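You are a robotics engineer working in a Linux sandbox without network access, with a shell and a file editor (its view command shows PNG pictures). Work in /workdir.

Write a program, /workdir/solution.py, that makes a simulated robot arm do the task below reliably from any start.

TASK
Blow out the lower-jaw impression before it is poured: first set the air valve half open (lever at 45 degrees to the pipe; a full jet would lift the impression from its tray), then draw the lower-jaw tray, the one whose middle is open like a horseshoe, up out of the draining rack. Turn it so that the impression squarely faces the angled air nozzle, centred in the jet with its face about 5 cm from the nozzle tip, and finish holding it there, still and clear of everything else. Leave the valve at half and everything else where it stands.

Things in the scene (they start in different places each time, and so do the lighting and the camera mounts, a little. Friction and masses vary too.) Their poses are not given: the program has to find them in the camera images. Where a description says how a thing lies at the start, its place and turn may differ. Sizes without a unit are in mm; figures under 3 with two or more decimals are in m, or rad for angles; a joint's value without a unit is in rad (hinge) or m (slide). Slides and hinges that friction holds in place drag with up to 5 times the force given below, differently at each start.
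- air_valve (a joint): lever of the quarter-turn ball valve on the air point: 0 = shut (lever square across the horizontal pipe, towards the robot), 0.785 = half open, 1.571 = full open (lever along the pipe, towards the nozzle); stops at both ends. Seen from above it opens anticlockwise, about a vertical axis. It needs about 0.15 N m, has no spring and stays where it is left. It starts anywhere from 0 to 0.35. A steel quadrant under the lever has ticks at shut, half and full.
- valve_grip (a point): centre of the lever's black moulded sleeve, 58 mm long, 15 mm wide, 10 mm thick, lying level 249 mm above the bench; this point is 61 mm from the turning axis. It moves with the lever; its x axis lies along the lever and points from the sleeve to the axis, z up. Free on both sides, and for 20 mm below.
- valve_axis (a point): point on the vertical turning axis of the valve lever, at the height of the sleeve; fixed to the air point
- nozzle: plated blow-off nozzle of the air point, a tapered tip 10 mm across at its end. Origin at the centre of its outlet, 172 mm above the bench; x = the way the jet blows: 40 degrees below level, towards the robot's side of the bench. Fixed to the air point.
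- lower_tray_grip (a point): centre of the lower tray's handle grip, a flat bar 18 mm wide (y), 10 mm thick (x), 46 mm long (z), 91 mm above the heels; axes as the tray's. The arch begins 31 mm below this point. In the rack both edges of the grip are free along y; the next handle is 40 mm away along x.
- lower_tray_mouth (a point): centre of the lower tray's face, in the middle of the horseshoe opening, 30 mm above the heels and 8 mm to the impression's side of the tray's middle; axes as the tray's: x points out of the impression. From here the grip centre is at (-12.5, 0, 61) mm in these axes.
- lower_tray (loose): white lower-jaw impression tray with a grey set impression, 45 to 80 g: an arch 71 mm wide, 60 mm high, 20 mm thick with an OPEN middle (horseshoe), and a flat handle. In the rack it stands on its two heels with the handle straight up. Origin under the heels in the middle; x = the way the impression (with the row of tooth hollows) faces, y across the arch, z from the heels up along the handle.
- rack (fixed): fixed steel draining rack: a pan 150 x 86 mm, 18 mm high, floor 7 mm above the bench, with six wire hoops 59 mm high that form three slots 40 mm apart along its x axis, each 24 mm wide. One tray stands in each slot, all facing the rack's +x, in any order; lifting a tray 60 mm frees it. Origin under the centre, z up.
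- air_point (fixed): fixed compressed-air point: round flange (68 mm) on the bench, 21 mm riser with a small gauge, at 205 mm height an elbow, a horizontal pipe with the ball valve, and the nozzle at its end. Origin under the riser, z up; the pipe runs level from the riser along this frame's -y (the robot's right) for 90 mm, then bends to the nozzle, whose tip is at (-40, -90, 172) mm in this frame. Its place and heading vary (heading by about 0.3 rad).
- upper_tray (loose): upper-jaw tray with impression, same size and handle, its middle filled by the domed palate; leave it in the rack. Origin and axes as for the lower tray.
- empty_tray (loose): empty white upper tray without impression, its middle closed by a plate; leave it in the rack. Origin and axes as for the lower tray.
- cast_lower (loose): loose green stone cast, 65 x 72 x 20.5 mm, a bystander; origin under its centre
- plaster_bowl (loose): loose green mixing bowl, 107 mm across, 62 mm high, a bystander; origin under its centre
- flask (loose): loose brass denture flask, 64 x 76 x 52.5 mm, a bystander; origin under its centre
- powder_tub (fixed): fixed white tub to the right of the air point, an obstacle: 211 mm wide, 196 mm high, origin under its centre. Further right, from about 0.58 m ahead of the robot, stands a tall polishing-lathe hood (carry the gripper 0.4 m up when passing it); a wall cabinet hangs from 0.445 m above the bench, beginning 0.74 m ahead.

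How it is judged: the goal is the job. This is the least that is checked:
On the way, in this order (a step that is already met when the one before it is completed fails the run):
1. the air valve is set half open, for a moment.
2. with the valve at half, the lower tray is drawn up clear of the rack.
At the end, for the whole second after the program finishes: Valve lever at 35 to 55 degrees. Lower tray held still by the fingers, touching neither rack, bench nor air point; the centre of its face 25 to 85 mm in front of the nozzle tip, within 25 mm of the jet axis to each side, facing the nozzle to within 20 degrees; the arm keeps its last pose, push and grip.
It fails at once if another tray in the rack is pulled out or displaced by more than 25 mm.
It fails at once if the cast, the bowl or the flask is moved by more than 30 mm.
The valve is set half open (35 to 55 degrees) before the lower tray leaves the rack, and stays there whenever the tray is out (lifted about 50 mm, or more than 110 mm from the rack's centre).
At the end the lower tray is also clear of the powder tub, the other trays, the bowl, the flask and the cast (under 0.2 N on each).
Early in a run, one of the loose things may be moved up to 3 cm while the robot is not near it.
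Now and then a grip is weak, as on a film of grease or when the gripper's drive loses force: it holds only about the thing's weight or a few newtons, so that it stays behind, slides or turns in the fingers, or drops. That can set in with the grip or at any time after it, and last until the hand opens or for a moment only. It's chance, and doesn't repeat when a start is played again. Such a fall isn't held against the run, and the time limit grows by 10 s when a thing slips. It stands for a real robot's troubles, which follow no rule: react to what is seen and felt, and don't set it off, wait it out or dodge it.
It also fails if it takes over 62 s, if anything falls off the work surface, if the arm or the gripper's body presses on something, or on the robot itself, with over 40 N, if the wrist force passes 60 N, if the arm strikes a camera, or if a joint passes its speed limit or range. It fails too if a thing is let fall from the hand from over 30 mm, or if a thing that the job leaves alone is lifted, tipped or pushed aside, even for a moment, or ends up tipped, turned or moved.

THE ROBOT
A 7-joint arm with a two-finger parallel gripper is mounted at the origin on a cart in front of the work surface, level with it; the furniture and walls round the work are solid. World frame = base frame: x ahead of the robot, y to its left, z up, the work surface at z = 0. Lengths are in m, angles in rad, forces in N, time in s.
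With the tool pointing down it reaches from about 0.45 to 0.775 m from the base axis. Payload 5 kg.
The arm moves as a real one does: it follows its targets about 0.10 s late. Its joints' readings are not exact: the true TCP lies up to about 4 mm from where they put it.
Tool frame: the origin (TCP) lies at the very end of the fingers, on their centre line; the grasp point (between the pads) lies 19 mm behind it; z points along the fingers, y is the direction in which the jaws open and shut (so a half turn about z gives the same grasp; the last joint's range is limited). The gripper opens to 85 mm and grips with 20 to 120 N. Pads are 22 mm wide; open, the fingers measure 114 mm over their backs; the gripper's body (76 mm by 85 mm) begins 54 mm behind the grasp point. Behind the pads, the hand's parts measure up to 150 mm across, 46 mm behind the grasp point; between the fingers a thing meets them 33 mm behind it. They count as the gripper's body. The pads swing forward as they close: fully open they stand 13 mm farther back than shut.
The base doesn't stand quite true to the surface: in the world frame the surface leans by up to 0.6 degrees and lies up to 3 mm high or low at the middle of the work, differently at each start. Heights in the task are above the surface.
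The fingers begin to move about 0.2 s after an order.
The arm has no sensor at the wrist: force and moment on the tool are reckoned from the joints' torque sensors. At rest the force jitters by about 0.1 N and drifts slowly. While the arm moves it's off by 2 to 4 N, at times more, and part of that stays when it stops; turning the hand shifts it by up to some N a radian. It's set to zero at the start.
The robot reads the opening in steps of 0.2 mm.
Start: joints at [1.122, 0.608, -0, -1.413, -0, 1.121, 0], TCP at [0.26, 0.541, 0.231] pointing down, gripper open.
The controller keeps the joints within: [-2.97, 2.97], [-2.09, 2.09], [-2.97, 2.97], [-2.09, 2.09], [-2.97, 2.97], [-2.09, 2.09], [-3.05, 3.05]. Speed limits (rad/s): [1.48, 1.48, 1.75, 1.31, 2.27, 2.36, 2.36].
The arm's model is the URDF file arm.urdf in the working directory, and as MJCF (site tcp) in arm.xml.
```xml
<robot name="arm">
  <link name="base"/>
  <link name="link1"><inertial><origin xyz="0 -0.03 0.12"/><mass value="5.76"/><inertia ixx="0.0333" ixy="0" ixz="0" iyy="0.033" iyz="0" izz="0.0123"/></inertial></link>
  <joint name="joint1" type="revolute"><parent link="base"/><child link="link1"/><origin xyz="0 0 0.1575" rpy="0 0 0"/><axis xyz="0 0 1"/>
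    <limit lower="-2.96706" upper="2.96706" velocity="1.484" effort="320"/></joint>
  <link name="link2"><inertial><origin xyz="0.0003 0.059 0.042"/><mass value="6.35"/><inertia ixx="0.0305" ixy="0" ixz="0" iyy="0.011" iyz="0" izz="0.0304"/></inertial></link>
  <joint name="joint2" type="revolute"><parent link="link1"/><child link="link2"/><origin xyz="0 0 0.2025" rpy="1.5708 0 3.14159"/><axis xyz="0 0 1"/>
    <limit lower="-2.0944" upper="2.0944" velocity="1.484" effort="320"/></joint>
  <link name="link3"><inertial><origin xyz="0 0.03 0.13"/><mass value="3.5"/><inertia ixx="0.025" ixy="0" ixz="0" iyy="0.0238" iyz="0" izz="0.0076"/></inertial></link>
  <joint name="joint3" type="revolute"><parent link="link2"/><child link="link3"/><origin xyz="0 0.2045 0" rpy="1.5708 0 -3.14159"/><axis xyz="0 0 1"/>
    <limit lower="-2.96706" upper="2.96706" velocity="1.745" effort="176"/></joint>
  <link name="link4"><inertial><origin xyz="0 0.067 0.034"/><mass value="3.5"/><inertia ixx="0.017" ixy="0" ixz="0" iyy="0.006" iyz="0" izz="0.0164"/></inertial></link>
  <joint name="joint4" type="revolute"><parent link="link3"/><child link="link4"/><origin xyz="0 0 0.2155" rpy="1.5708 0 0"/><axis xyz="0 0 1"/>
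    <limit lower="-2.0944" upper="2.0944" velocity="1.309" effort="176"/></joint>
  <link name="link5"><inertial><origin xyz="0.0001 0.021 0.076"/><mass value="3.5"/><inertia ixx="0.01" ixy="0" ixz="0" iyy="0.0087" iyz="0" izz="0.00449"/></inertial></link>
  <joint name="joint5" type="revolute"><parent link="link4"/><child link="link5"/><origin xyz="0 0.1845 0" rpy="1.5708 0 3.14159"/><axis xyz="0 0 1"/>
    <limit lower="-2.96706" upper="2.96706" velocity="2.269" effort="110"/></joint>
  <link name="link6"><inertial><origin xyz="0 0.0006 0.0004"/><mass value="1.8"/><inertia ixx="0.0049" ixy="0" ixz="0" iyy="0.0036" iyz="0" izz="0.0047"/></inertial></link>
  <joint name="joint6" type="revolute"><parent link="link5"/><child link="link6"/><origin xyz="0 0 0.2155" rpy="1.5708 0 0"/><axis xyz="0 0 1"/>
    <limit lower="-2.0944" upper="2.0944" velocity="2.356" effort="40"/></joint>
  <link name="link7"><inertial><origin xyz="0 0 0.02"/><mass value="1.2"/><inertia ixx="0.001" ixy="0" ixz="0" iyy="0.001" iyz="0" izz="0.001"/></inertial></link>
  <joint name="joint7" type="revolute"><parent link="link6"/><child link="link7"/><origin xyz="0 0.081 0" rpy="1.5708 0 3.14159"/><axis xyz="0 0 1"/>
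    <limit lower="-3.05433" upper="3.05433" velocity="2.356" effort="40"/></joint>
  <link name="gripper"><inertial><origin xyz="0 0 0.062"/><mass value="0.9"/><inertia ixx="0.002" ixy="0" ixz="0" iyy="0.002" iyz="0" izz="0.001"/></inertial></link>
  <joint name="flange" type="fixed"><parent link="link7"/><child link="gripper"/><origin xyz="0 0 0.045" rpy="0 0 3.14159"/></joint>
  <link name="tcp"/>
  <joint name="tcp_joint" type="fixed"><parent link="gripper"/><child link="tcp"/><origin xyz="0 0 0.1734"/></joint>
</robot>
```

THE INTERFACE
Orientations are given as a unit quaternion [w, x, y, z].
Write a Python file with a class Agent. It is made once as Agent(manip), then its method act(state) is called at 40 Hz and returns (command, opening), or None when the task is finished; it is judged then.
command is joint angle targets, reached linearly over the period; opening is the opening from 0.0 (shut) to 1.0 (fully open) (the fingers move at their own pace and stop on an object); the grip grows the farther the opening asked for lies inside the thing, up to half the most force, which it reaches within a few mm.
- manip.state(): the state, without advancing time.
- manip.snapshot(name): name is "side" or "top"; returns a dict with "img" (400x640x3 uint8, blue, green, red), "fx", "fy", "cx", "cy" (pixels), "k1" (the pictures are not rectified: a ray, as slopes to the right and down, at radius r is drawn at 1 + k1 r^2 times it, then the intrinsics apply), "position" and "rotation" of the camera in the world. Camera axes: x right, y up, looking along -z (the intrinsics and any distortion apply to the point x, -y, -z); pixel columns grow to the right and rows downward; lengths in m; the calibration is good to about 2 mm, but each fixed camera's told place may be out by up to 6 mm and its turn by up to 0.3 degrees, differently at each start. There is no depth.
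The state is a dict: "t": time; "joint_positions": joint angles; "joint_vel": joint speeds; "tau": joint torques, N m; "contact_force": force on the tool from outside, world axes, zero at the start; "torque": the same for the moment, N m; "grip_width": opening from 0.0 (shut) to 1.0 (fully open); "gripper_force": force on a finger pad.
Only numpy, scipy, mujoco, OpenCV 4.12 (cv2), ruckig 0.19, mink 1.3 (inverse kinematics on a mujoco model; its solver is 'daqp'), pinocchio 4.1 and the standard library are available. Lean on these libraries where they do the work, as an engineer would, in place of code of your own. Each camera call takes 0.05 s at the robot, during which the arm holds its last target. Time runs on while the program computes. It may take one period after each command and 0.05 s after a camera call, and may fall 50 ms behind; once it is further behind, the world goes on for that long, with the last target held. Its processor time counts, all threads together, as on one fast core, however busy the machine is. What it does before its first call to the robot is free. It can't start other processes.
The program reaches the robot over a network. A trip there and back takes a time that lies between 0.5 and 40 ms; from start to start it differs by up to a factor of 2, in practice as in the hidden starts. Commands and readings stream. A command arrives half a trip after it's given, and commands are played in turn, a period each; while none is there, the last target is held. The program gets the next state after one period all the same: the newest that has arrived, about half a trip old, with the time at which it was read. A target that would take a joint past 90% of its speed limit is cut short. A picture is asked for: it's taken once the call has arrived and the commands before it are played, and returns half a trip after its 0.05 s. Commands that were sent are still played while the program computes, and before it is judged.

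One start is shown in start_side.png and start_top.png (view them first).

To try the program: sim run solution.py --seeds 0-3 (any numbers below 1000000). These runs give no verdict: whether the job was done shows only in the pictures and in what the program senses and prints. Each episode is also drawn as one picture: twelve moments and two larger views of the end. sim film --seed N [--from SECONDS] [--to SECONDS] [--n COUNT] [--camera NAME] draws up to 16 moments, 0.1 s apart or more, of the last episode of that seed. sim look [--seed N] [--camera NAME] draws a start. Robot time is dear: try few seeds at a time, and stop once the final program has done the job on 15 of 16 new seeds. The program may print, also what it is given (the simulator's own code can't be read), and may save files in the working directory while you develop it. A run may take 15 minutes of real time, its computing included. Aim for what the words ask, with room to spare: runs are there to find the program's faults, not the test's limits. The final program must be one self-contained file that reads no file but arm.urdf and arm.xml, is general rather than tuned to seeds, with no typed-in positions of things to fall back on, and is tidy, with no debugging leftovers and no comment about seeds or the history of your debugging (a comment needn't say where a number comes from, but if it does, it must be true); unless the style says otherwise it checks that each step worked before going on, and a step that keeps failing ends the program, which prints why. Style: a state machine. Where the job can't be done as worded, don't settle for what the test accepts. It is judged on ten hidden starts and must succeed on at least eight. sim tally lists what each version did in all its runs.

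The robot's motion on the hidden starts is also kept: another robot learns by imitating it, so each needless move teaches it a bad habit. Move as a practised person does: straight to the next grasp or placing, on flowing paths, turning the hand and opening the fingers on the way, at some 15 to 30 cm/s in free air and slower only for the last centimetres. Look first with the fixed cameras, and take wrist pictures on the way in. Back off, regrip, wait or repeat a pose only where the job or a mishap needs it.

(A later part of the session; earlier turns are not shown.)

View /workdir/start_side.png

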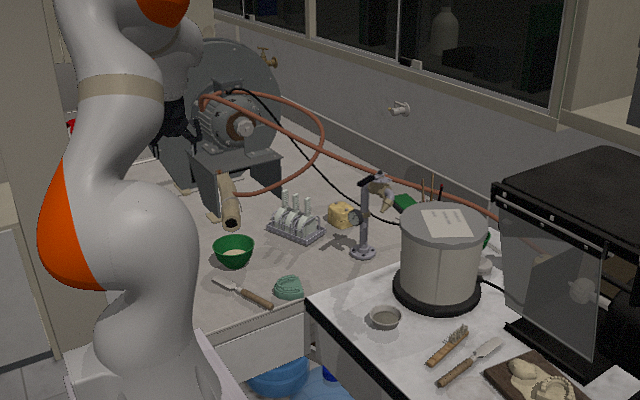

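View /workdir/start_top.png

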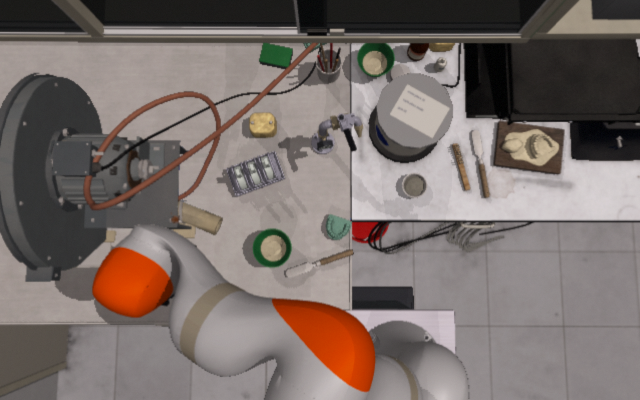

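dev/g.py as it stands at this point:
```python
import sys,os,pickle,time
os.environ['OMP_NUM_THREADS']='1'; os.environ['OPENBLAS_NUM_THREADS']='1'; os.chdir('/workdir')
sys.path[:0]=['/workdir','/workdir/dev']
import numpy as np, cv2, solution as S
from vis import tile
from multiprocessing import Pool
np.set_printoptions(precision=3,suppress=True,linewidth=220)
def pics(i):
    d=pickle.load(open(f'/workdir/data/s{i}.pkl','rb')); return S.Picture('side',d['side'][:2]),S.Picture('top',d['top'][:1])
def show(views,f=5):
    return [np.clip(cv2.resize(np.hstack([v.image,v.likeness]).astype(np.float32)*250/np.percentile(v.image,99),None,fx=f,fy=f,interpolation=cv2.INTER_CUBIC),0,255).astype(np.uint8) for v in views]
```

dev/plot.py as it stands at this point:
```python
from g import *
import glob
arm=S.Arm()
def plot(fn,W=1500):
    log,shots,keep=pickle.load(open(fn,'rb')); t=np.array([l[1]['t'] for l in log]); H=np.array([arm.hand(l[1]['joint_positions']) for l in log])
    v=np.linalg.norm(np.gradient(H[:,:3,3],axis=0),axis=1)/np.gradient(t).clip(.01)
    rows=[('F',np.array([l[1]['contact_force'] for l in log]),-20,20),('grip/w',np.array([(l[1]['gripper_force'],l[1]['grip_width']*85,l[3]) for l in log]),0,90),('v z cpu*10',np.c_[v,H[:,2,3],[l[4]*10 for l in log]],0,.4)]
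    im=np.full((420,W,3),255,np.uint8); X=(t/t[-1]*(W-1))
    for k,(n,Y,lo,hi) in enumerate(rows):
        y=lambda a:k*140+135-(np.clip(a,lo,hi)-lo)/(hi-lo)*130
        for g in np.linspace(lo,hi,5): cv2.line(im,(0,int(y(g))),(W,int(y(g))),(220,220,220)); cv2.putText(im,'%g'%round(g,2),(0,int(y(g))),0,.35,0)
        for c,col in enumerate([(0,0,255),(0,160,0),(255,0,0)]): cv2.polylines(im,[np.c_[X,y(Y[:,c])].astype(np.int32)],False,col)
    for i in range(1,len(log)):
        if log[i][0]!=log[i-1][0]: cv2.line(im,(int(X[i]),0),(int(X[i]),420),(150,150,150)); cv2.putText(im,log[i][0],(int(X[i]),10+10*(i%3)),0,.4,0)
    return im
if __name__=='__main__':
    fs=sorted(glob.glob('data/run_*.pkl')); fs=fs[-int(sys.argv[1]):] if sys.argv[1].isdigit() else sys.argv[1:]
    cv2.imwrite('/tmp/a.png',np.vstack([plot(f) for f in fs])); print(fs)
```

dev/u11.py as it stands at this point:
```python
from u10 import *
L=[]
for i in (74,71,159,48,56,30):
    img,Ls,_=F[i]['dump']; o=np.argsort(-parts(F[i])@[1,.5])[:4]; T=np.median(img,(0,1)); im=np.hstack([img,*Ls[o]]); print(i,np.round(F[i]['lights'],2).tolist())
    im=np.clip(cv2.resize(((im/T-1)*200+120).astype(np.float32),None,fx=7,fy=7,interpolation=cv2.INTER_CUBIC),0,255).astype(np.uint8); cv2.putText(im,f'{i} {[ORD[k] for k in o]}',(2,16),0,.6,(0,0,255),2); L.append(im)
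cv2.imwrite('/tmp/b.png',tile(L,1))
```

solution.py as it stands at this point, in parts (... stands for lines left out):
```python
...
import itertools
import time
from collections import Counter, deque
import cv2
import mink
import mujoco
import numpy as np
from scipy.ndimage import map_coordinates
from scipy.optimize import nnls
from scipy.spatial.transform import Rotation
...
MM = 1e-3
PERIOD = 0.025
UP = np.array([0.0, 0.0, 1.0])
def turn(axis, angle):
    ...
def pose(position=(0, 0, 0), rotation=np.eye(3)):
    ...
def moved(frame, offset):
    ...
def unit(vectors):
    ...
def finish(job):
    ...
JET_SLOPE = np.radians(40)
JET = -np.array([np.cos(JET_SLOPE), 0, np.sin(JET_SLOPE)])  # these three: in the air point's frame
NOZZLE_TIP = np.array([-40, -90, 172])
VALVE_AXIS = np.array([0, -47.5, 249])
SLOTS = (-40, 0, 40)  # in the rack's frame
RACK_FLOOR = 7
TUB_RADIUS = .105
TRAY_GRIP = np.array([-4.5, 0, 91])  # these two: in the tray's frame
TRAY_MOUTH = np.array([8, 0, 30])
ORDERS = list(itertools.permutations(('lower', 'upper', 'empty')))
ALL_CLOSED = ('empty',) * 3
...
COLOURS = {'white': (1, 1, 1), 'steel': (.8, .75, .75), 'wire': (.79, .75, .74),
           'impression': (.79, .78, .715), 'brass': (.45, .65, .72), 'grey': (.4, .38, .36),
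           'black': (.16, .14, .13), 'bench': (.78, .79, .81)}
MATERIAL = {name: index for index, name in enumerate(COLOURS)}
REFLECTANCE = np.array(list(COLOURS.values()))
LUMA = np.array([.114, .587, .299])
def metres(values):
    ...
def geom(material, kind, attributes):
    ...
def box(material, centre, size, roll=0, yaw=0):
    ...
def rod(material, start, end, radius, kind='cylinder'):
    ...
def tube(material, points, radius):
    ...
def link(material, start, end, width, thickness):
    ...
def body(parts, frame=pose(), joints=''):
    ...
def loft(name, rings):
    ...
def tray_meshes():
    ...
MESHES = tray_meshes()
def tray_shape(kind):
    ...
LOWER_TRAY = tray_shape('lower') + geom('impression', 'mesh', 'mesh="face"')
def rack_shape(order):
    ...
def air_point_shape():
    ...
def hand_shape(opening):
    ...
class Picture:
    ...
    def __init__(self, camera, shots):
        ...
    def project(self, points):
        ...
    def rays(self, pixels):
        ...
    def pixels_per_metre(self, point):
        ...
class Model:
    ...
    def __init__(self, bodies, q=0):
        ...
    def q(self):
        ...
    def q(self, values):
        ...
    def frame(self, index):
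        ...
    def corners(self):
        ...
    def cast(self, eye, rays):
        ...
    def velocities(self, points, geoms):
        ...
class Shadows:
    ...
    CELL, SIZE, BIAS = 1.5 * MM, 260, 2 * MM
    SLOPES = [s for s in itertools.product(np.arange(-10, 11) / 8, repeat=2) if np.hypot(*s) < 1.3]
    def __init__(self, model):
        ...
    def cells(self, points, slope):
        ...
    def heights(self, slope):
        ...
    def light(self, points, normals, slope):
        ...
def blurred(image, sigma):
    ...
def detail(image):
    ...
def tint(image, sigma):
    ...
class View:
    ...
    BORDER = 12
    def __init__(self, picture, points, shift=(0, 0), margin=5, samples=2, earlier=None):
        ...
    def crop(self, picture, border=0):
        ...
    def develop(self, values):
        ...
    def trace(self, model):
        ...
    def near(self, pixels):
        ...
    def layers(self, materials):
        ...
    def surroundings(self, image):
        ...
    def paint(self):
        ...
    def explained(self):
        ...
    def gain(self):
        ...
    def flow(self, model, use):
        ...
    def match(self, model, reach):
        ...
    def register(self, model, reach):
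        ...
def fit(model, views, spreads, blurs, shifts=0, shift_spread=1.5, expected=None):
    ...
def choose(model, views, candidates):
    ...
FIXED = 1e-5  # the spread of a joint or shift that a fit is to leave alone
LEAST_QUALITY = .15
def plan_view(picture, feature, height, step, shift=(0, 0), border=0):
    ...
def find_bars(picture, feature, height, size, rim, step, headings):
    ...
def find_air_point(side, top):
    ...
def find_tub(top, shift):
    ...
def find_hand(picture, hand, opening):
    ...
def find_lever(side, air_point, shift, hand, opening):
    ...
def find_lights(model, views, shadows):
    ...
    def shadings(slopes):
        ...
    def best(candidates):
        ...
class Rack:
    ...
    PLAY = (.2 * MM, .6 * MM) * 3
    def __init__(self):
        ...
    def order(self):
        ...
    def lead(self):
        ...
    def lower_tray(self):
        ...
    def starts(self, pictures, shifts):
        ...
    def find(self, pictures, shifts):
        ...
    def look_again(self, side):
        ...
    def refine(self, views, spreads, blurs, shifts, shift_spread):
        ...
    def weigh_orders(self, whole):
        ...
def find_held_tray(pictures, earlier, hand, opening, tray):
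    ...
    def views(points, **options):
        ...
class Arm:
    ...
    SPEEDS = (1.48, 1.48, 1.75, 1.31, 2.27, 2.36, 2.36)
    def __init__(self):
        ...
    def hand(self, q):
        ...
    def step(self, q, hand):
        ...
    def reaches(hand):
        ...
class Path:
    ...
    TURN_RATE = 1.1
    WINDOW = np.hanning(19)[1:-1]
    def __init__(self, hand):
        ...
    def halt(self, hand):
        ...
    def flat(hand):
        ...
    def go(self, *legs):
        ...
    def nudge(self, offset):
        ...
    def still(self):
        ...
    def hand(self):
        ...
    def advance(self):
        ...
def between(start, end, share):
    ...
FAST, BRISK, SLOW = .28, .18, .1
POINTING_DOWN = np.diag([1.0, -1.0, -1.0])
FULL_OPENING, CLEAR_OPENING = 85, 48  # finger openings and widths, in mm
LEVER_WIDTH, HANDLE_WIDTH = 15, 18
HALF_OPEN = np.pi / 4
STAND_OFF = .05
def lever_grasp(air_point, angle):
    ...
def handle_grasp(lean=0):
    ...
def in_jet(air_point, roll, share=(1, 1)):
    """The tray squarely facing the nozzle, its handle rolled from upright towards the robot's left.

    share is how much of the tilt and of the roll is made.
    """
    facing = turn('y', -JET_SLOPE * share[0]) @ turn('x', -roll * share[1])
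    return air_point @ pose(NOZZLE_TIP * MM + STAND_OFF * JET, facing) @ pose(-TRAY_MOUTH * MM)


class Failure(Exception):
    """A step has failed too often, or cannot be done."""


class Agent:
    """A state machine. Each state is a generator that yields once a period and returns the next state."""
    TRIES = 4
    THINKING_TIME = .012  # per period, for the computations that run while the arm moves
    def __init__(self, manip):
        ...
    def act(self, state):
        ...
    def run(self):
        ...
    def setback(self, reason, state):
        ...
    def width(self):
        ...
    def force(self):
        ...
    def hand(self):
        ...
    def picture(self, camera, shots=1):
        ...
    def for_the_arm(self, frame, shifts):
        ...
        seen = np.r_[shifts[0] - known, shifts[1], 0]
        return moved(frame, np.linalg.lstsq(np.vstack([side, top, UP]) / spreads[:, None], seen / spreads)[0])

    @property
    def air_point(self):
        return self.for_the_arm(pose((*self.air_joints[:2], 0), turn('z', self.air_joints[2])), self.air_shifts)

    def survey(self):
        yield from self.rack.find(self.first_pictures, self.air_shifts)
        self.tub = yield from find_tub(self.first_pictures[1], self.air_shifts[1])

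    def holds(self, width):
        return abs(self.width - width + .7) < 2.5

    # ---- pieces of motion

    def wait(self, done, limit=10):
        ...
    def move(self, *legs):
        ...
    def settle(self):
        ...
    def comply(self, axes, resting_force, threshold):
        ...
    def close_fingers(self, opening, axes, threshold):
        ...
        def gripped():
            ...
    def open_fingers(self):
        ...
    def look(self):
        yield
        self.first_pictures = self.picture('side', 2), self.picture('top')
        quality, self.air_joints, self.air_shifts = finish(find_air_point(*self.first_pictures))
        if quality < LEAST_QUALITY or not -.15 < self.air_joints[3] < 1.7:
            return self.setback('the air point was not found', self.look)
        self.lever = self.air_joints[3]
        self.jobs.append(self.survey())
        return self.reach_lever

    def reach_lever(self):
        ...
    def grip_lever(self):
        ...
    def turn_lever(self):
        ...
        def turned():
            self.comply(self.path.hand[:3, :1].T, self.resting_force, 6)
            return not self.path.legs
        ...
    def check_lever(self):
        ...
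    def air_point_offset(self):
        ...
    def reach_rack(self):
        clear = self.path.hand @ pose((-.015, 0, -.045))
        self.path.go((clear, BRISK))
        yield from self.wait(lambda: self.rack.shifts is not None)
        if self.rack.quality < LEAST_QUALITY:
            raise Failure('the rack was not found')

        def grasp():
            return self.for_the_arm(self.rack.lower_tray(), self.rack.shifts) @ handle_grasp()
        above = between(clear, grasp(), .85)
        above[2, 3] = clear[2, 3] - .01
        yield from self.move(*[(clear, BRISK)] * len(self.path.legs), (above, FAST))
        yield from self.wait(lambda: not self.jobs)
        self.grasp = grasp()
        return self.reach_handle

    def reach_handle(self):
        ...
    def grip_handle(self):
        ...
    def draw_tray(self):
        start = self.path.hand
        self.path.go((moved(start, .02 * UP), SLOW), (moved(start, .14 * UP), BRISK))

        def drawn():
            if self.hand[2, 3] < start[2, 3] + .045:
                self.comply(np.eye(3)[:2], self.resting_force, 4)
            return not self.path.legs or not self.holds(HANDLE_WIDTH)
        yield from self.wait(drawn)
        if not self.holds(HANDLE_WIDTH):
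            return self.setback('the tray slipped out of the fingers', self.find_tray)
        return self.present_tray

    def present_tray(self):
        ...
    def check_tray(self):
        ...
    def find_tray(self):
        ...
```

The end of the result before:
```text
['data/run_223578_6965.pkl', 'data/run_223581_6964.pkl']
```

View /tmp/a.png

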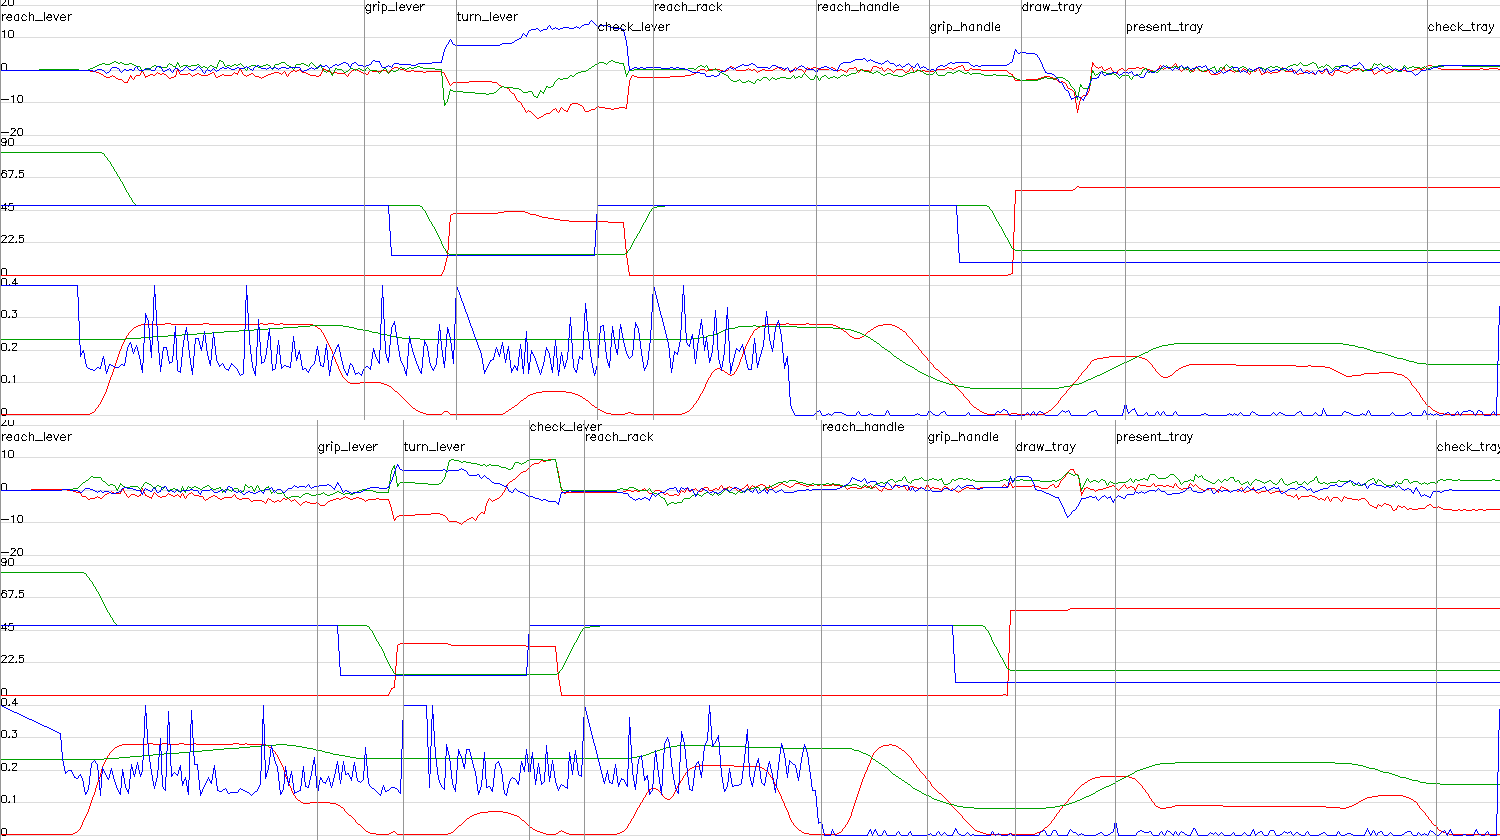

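```bash
cd /workdir && export OMP_NUM_THREADS=1 && python - <<'E'
s=open('solution.py').read()
def sub(a,b):
    global s
    assert s.count(a)==1,a; s=s.replace(a,b)
sub("THINKING_TIME = .012","THINKING_TIME = .016")
sub("        self.jobs.append(self.survey())\n","        self.jobs.append(self.rack.find(self.first_pictures, self.air_shifts))\n")
sub("""    def survey(self):
        yield from self.rack.find(self.first_pictures, self.air_shifts)
        self.tub = yield from find_tub(self.first_pictures[1], self.air_shifts[1])
""","""    def locate_tub(self):
        self.tub = yield from find_tub(self.first_pictures[1], self.air_shifts[1])
""")
sub("        self.grasp = grasp()\n","        self.grasp = grasp()\n        self.jobs.append(self.locate_tub())\n")
sub("self.comply(self.path.hand[:3, :1].T, self.resting_force, 6)","self.comply(self.path.hand[:3, :3:2].T, self.resting_force, 3)")
sub("(moved(start, .02 * UP), SLOW), (moved(start, .14 * UP), BRISK)","(moved(start, .035 * UP), .08), (moved(start, .14 * UP), FAST)")
sub("self.comply(np.eye(3)[:2], self.resting_force, 4)","self.comply(np.eye(3)[:2], self.resting_force, 1.5)")
open('solution.py','w').write(s)
E
sim run dev/logged.py --seeds 30,74,90,159 | grep -v "w=.*jobs"
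cat > dev/ends.py <<'E'
from g import *
import glob
arm=S.Arm(); fs=sorted(glob.glob('data/run_*.pkl')); fs=fs[-int(sys.argv[1]):] if sys.argv[1].isdigit() else sys.argv[1:]; L=[]
for fn in fs:
    log,shots,keep=pickle.load(open(fn,'rb')); row=[]
    for cam in('side','top'):
        n,_,st,sh=[s for s in shots if s[1]==cam][-1]; P=S.Picture(cam,[sh]); c=P.project((arm.hand(st['joint_positions'])@(0,0,.04,1))[:3]).astype(int)
        im=P.image[c[1]-35:c[1]+35,c[0]-35:c[0]+35]; row.append(np.clip(cv2.resize(im*250/np.percentile(im,99.5),None,fx=4,fy=4,interpolation=cv2.INTER_CUBIC),0,255).astype(np.uint8))
    im=np.hstack(row); cv2.putText(im,fn[9:-4],(3,14),0,.5,(0,0,255)); L.append(im)
cv2.imwrite('/tmp/b.png',tile(L,3))
E
python dev/ends.py 6; python dev/plot.py 4
```

View /tmp/b.png

View /tmp/a.png

```text
seed 30: ran (14.28 s, 0.24 s of it while the program computed)
  peaks (forces smoothed over 0.04 s; joint_speed as a share of its limit): {'wrist_N': 19.88, 'joint_speed': 0.61}
  printed:
    Done: the valve is half open and the lower tray is held in the jet.
    air [ 0.642  0.257 -0.094  0.213] order ('empty', 'lower', 'upper') lead 30 q 0.51 hand [-1.5436306  -0.85930629]
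    data/run_223722_7174.pkl
seed 74: ran (14.24 s, 0.5 s of it while the program computed)
  peaks (forces smoothed over 0.04 s; joint_speed as a share of its limit): {'wrist_N': 17.36, 'joint_speed': 0.66}
  printed:
    Done: the valve is half open and the lower tray is held in the jet.
    air [0.595 0.231 0.001 0.121] order ('upper', 'lower', 'empty') lead 33 q 0.46 hand [ 1.87120724 -1.24505208]
    data/run_223721_7176.pkl
seed 90: ran (14.27 s, 0.46 s of it while the program computed)
  peaks (forces smoothed over 0.04 s; joint_speed as a share of its limit): {'wrist_N': 13.07, 'joint_speed': 0.67}
  printed:
    Done: the valve is half open and the lower tray is held in the jet.
    air [ 0.553  0.22  -0.021  0.13 ] order ('upper', 'empty', 'lower') lead 137 q 0.21 hand [-2.41761152  1.16697153]
    data/run_223727_7175.pkl
seed 159: ran (13.5 s, 0.38 s of it while the program computed)
  peaks (forces smoothed over 0.04 s; joint_speed as a share of its limit): {'wrist_N': 25.63, 'joint_speed': 0.84}
  printed:
    Done: the valve is half open and the lower tray is held in the jet.
    air [0.576 0.228 0.255 0.261] order ('upper', 'empty', 'lower') lead 87 q 0.61 hand [-2.39694423 -0.04669171]
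    data/run_223714_7177.pkl
seed 30 drawn, picture: /workdir/pics/film_20_30.png
seed 74 drawn, picture: /workdir/pics/film_20_74.png
seed 90 drawn, picture: /workdir/pics/film_20_90.png
seed 159 drawn, picture: /workdir/pics/film_20_159.png
4 run
['data/run_223714_7177.pkl', 'data/run_223721_7176.pkl', 'data/run_223722_7174.pkl', 'data/run_223727_7175.pkl']
```

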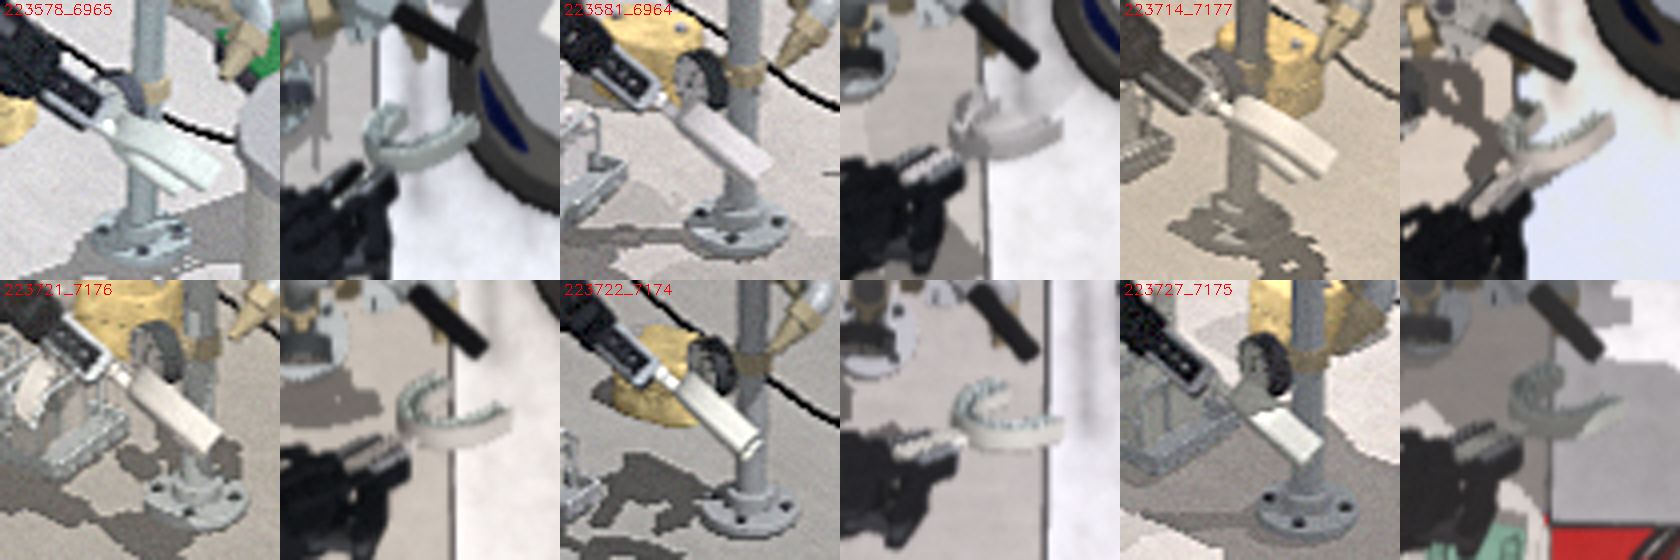

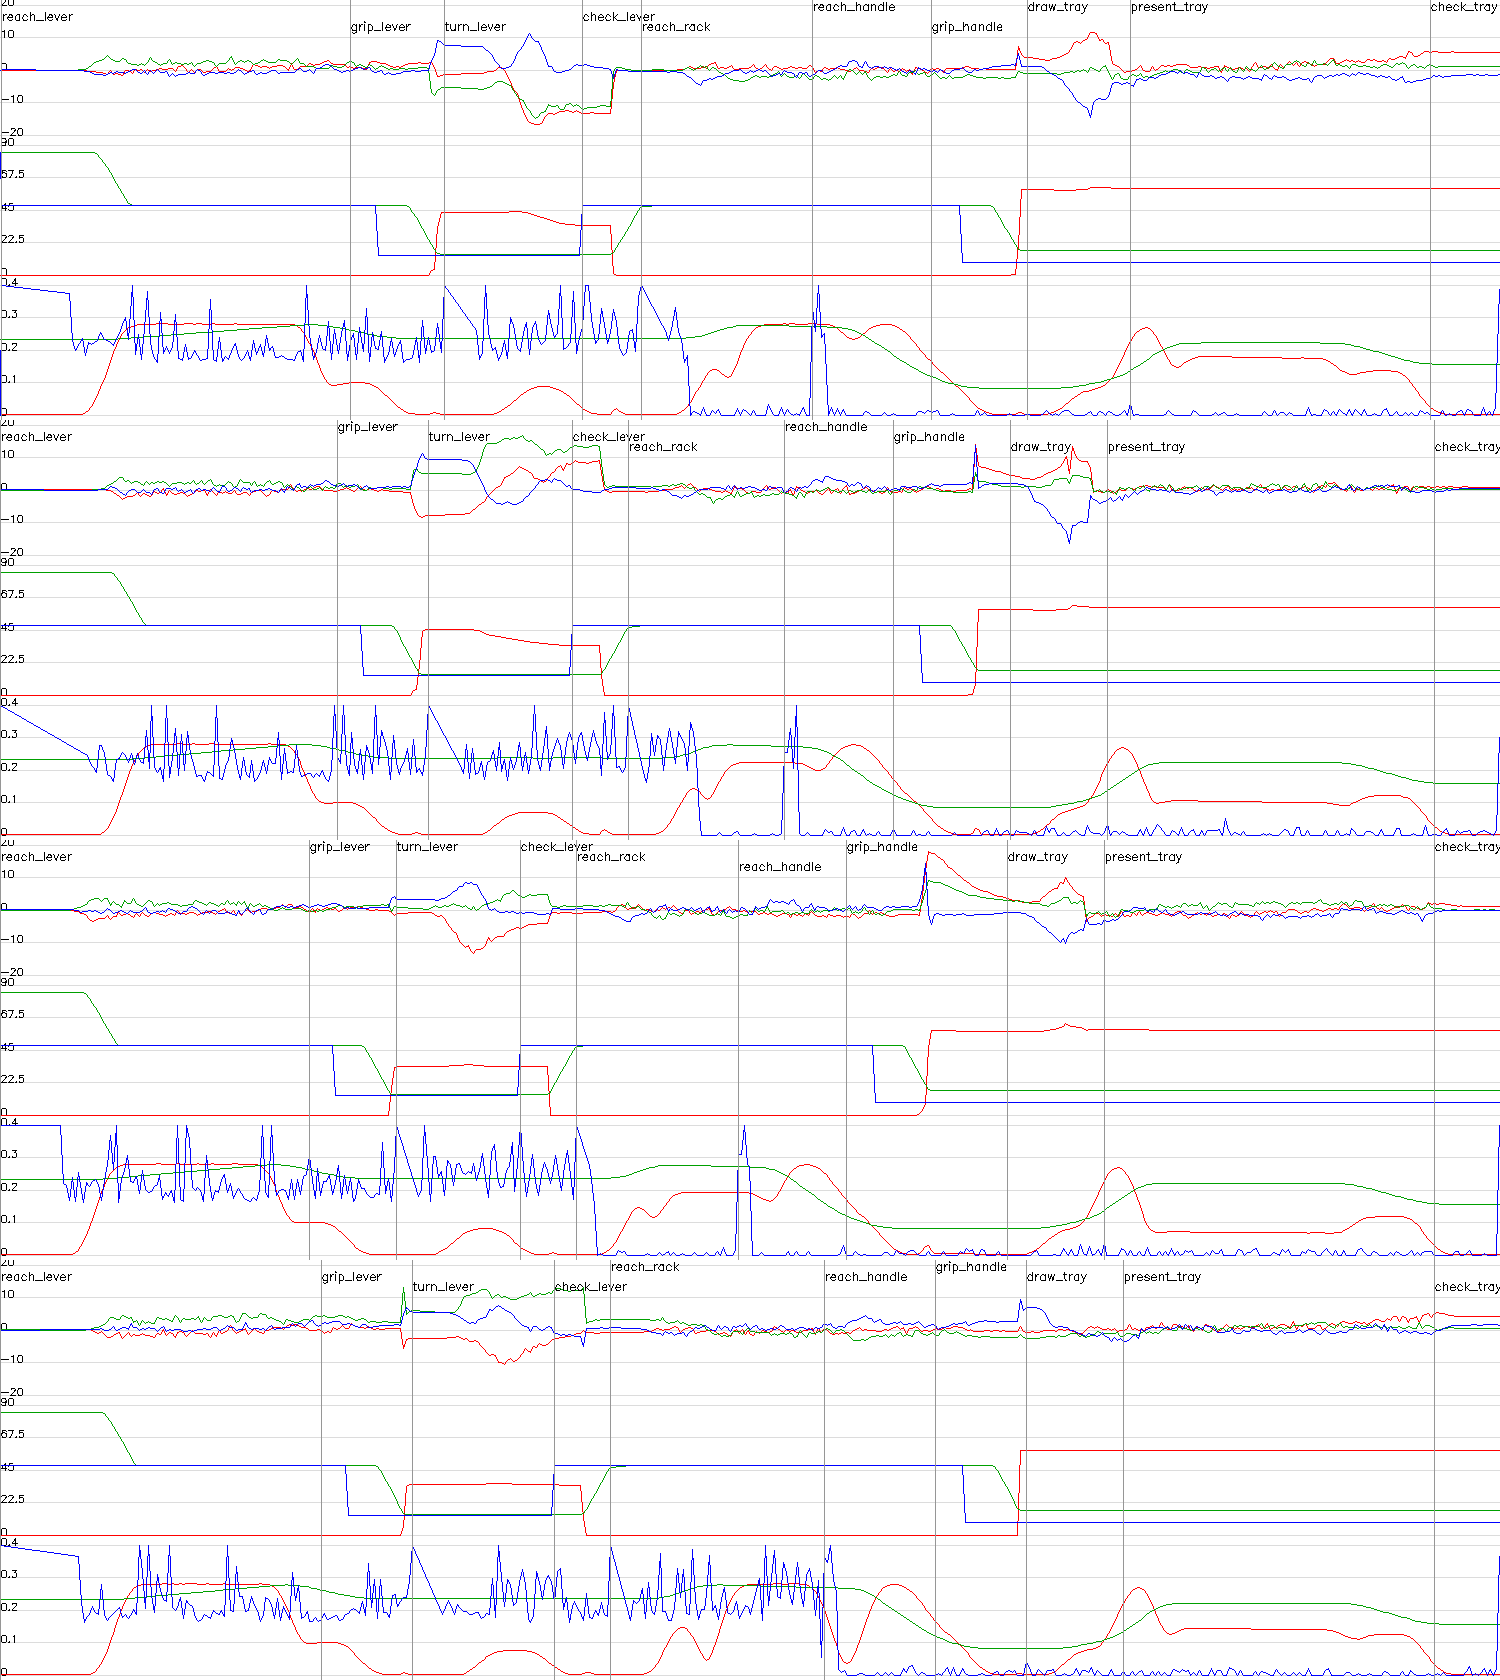

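```bash
cd /workdir && export OMP_NUM_THREADS=1 && cat > dev/v7.py <<'E'
from g import *
import glob
arm=S.Arm(); D=[]
for fn in sorted(glob.glob('data/run_*.pkl')):
    log,shots,keep=pickle.load(open(fn,'rb'))
    g=keep['grasp']; hs=[l[5] for l in log if l[0]=='draw_tray']; h=[h for h in hs if h[2,3]<g[2,3]+.05][-1]
    print(fn,'nudge in tray frame',((h[:3,3]-g[:3,3])@g[:3,:2]*(1,-1)*1e3).round(1),keep['hand_shift'],keep['air_shifts'].ravel())
    for n in('grip_lever','check_lever','check_tray'):
        s=[x for x in shots if x[0]==n and x[1]=='side']; D.append((S.Picture('side',[x[3] for x in s]),arm.hand(s[0][2]['joint_positions']),s[0][2]['grip_width']*85))
if __name__=='__main__':
    V=[]; f0=S.fit
    def fit(m,v,*a,**k):
        r=yield from f0(m,v,*a,**k); V.extend(v); return r
    S.fit=fit
    for d in D: print(S.finish(S.find_hand(*d)))
    cv2.imwrite('/tmp/a.png',tile(show(V[:3]+V[6:12],5),3))
E
python dev/v7.py
```

View /tmp/a.png

```text
data/run_223578_6965.pkl nudge in tray frame [0.1 0.3] [1.832 2.229] [ 2.161  2.341 -2.162  1.186]
data/run_223581_6964.pkl nudge in tray frame [-0.  -0.1] [-0.037  0.637] [-0.435  0.323  0.127 -0.463]
data/run_223714_7177.pkl nudge in tray frame [-0.3 -2. ] [-2.397 -0.047] [ 0.695 -0.071 -0.338  0.631]
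data/run_223721_7176.pkl nudge in tray frame [-0.5 -2.7] [ 1.871 -1.245] [ 1.184 -2.844  0.474  1.711]
data/run_223722_7174.pkl nudge in tray frame [-0.8 -5.4] [-1.544 -0.859] [ 0.51  -1.023  0.05   0.675]
data/run_223727_7175.pkl nudge in tray frame [ 0. -0.] [-2.418  1.167] [-1.658  0.907  0.587 -1.642]
(np.float32(0.673049), array([1.845, 2.229]))
(np.float32(0.6625906), array([1.908, 1.908]))
(np.float32(0.5651166), array([0.6  , 1.009]))
(np.float32(0.6526741), array([-0.024,  0.642]))
(np.float32(0.6612451), array([-0.033,  0.547]))
(np.float32(0.46480638), array([-0.857,  0.02 ]))
(np.float32(0.5665764), array([-2.381, -0.04 ]))
(np.float32(0.5885486), array([-2.539, -0.361]))
(np.float32(0.50864995), array([-3.325, -0.993]))
(np.float32(0.62067926), array([ 1.871, -1.245]))
(np.float32(0.6132468), array([ 1.904, -1.311]))
(np.float32(0.48254055), array([ 2.127, -1.152]))
(np.float32(0.59995484), array([-1.543, -0.861]))
(np.float32(0.62226343), array([-1.611, -0.611]))
(np.float32(0.4477681), array([-4.599, -3.364]))
(np.float32(0.62373996), array([-2.413,  1.156]))
(np.float32(0.6223259), array([-2.599,  1.376]))
(np.float32(0.51552683), array([-2.543,  0.983]))
```

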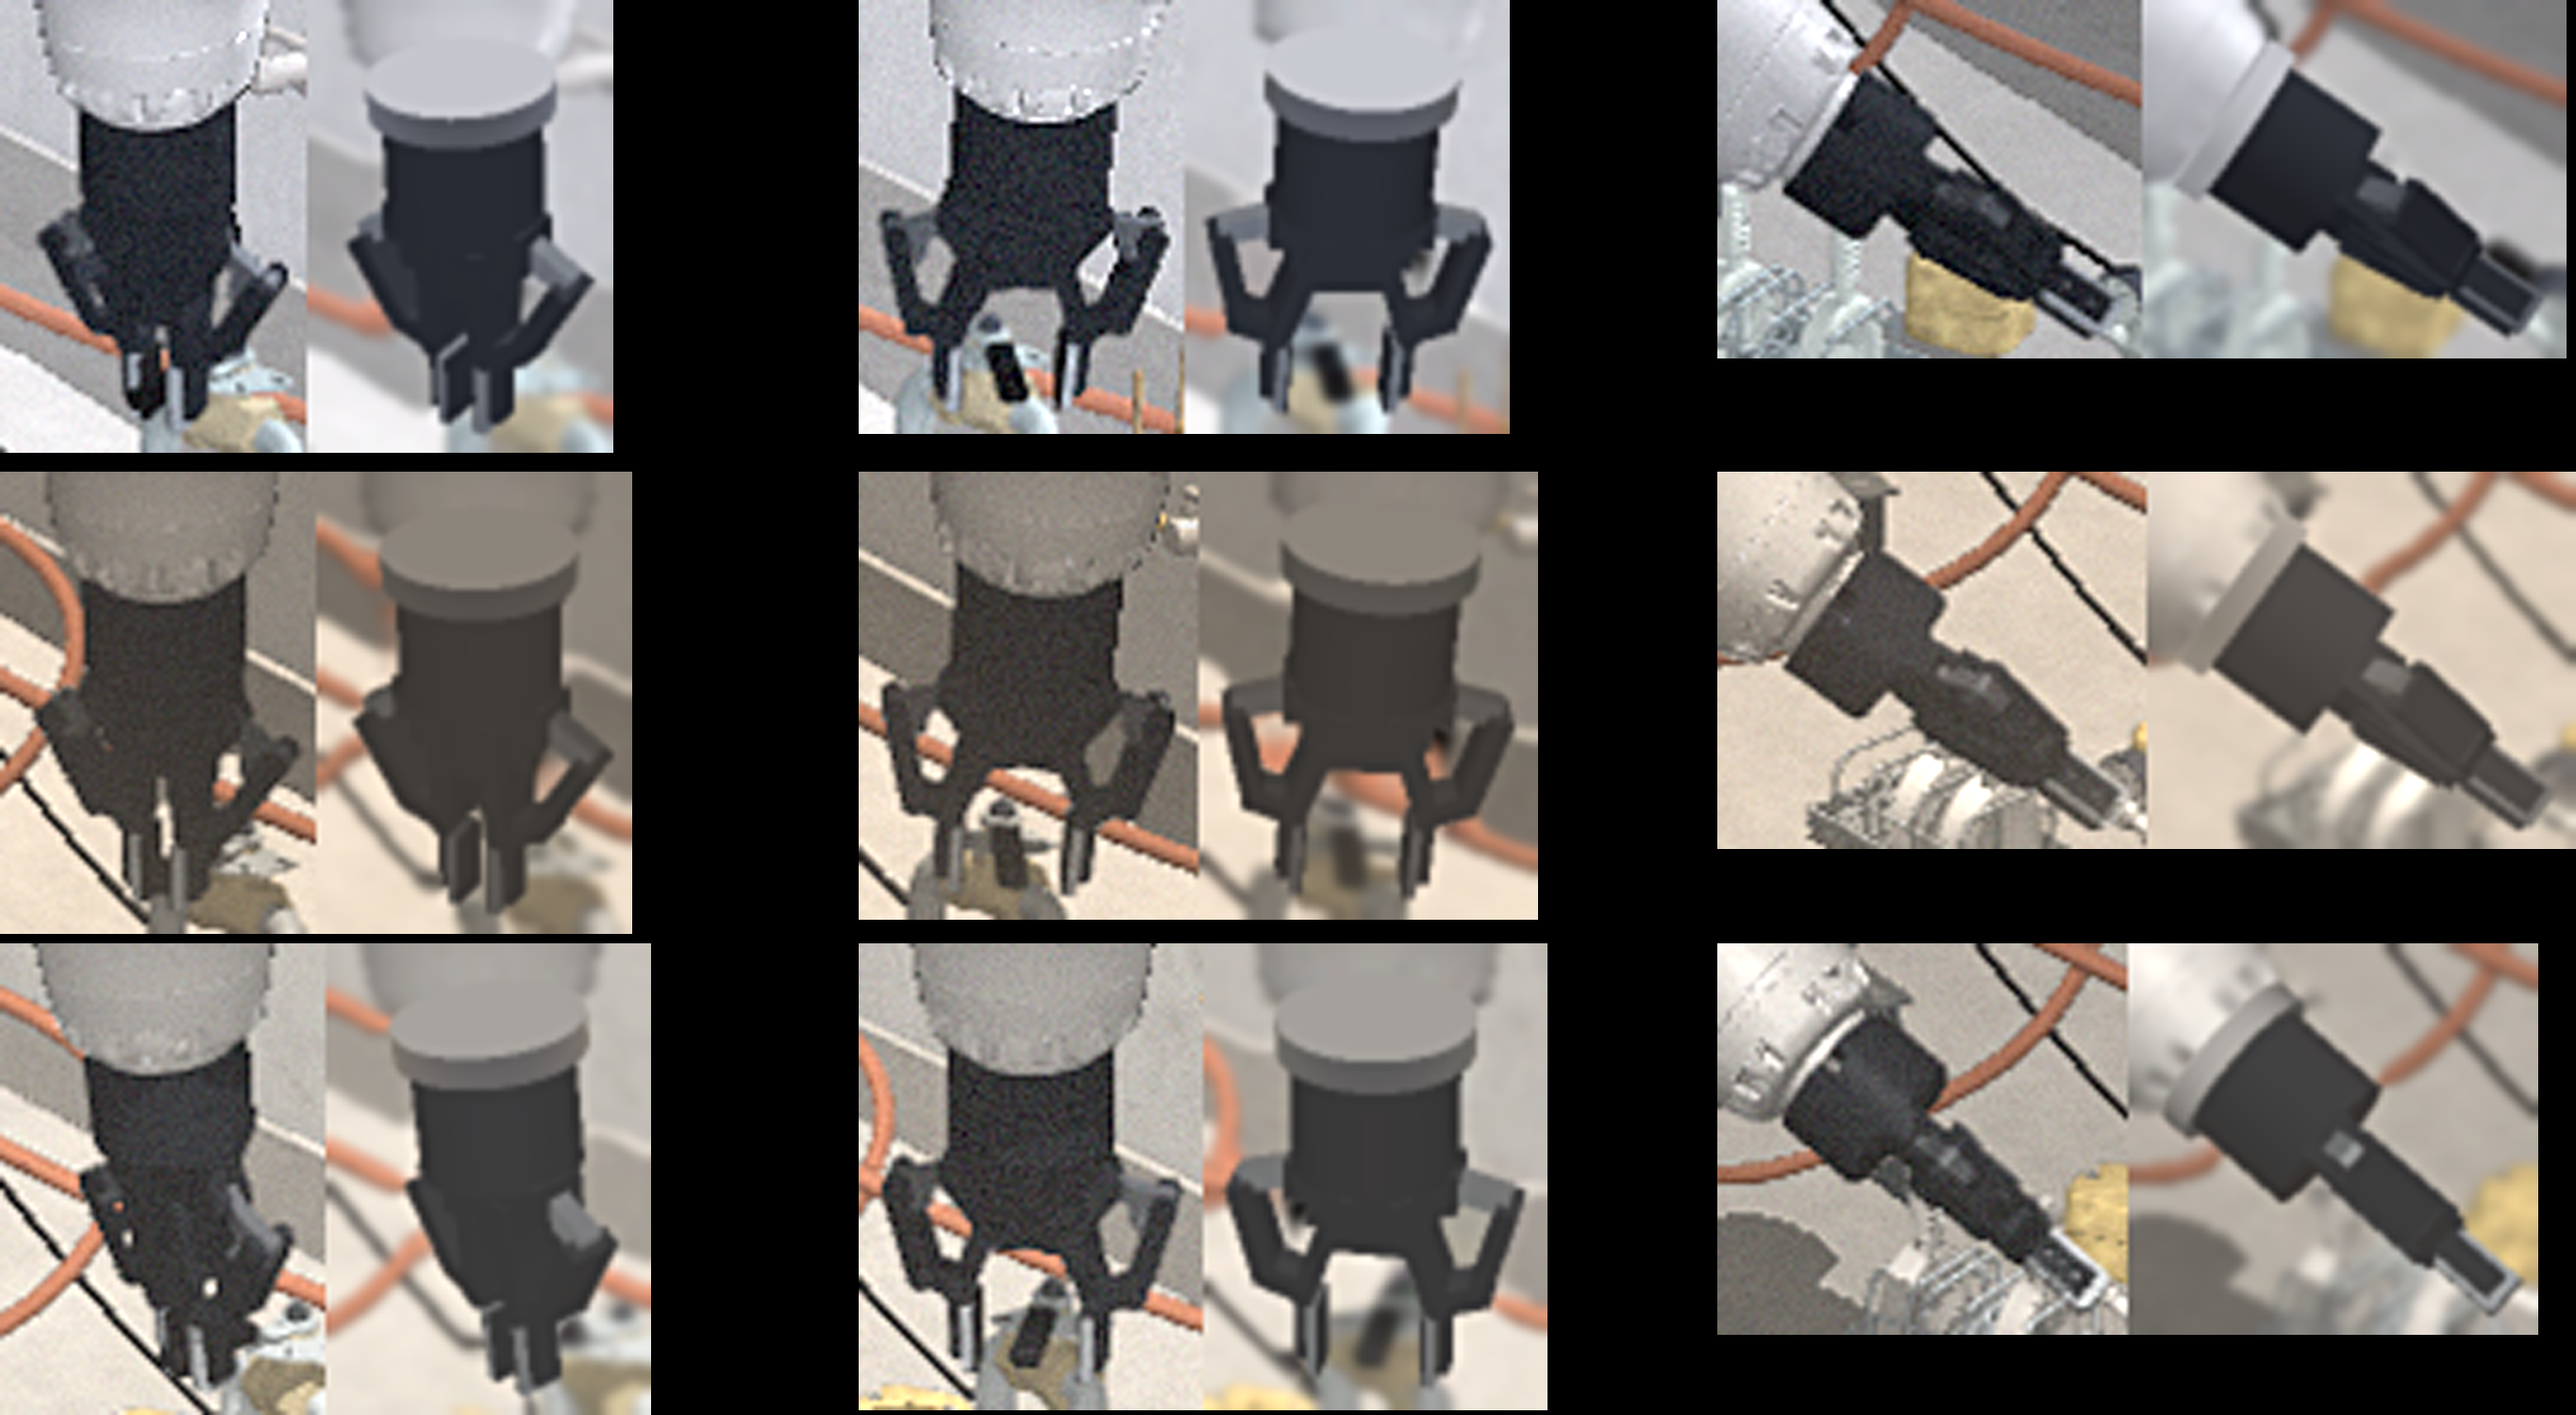

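```bash
cd /workdir && export OMP_NUM_THREADS=1 && cat > dev/v8.py <<'E'
from v7 import *
from solution import box,rod,link,body,pose,turn
P0=dict(fz=-179,fr=42,f2z=-190,f2r=50,bz=-119,br=37,b2z=-115,b2r=31,pw=30,p1=78,p2=60,p3=42,pz=0,l1=32,l2=22,l3=26,t1=11,t2=12,t3=11,kl=32,ka=1*50,ey=18,ez=-6.5,cw=12,ct=12)
def shape(p,opening):
    half=opening/2; swing=np.arcsin((half-5.7)/57.5)
    hinge=np.array([0,half+7.5,57.5*np.cos(swing)-101.7]); elbow,crank=hinge+(0,p['ey'],p['ez']),np.array([0,30.6,-107.7]); a=p['ka']/50
    knuckle=crank+p['kl']*np.array([0,np.sin(swing+a),np.cos(swing+a)])
    finger=box('black',hinge+(0,-6.7,26),(22,1.6,37.5))+box('grey',hinge+(0,-3.5,26),(22,5,37.5))
    finger+=box('black',hinge+(0,2,20),(14.5,6,38))+rod('black',hinge-(14,0,0),hinge+(14,0,0),6)
    finger+=link('black',(0,13.2,-101.7),hinge,p['l1'],p['t1'])+link('black',hinge,elbow+(0,4,-1.5),p['l2'],p['t2'])
    finger+=link('black',elbow,knuckle,p['l3'],p['t3'])+link(p.get('cm','grey'),crank,knuckle,p['cw'],p['ct'])
    palm=rod('steel',(0,0,-200),(0,0,p['fz']),p['fr'])+rod('steel',(0,0,-200),(0,0,p['f2z']),p['f2r'])+rod('black',(0,0,-185),(0,0,p['bz']),p['br'])+rod('black',(0,0,-185),(0,0,p['b2z']),p['b2r'])
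    palm+=''.join(box('black',(0,0,z+p['pz']),(p['pw'],w,20)) for z,w in((-107,p['p1']),(-95,p['p2']),(-83,p['p3'])))
    return palm+finger+body(finger,pose(rotation=turn('z',np.pi)))
def shift(a):
    p,k=a; S.hand_shape=lambda o:shape(p,o); return S.finish(S.find_hand(*D[k]))
def cost(a):
    p,sh=a; c=0
    for (pic,h,w),s in zip(D,sh):
        m=S.Model(body(shape(p,w),h)); v=S.View(pic,S.Model(body(shape(P0,w),h)).corners(),s,margin=5); S.finish(v.trace(m)); v.paint()
        key=id(pic)
        c+=np.abs(v.image-v.likeness)[MASK[len(D)*0+[id(d[0]) for d in D].index(key)]].mean()/v.image.std()
    return c/len(D)
if __name__=='__main__':
    p=dict(P0)
    for it,step in enumerate((3,2,2,1,1,.7)):
        with Pool(4) as pool: r=pool.map(shift,[(p,k) for k in range(len(D))])
        sh=[x[1] for x in r]; MASK=[]
        for (pic,h,w),s in zip(D,sh):
            m=S.Model(body(shape(P0,w),h)); v=S.View(pic,m.corners(),s,margin=5); S.finish(v.trace(S.Model(body(shape(p,w),h)))); MASK.append(v.near(2))
        with Pool(4) as pool:
            c0=cost((p,sh)); R=np.array(pool.map(cost,[({**p,k:p[k]+d*step},sh) for k in p for d in(-1,1)])).reshape(-1,2)
        for k,(a,b) in zip(list(p),R):
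            if min(a,b)<c0-2e-5: p[k]+=step*(.7 if b<a else -.7)
        sh=np.array(sh).reshape(-1,3,2); print(c0,np.mean([x[0] for x in r]),(sh[:,1:]-sh[:,:1]).mean(0).ravel(),(sh[:,1:]-sh[:,:1]).std(0).ravel(),sh[:,0].mean(0))
    print({k:round(v,1) for k,v in p.items()})
E
time python dev/v8.py | tail -8
```

```text
data/run_223727_7175.pkl nudge in tray frame [ 0. -0.] [-2.418  1.167] [-1.658  0.907  0.587 -1.642]
0.2907753 0.647617 [-0.072 -0.26   0.298  0.121] [0.115 0.133 1.778 1.503] [-0.406  0.345]
0.28028956 0.6611591 [-0.033 -0.116 -0.443 -0.248] [0.101 0.104 1.512 1.262] [-0.424  0.144]
0.26924312 0.67636395 [-0.029 -0.039 -0.693 -0.394] [0.104 0.102 0.826 0.613] [-0.432  0.019]
0.2656225 0.67860484 [-0.026  0.023 -0.147  0.207] [0.105 0.121 1.1   0.901] [-0.434 -0.101]
0.2634445 0.68152905 [-0.04   0.043 -0.046  0.226] [0.1   0.123 1.023 0.838] [-0.424 -0.033]
0.2622454 0.68192726 [-0.045  0.052  0.19   0.379] [0.096 0.123 0.943 0.761] [-0.42   0.008]
{'fz': -177.1, 'fr': 40.1, 'f2z': -185.1, 'f2r': 46.5, 'bz': -125.8, 'br': 37, 'b2z': -121.8, 'b2r': 24.2, 'pw': 23.2, 'p1': 76.1, 'p2': 63.0, 'p3': 42, 'pz': 0, 'l1': 34.1, 'l2': 19.9, 'l3': 26, 't1': 9.6, 't2': 9.4, 't3': 10.5, 'kl': 32, 'ka': 54.0, 'ey': 17.5, 'ez': -3.0, 'cw': 5.2, 'ct': 5.2}

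real	1m21.872s
user	4m22.109s
sys	0m6.683s
```

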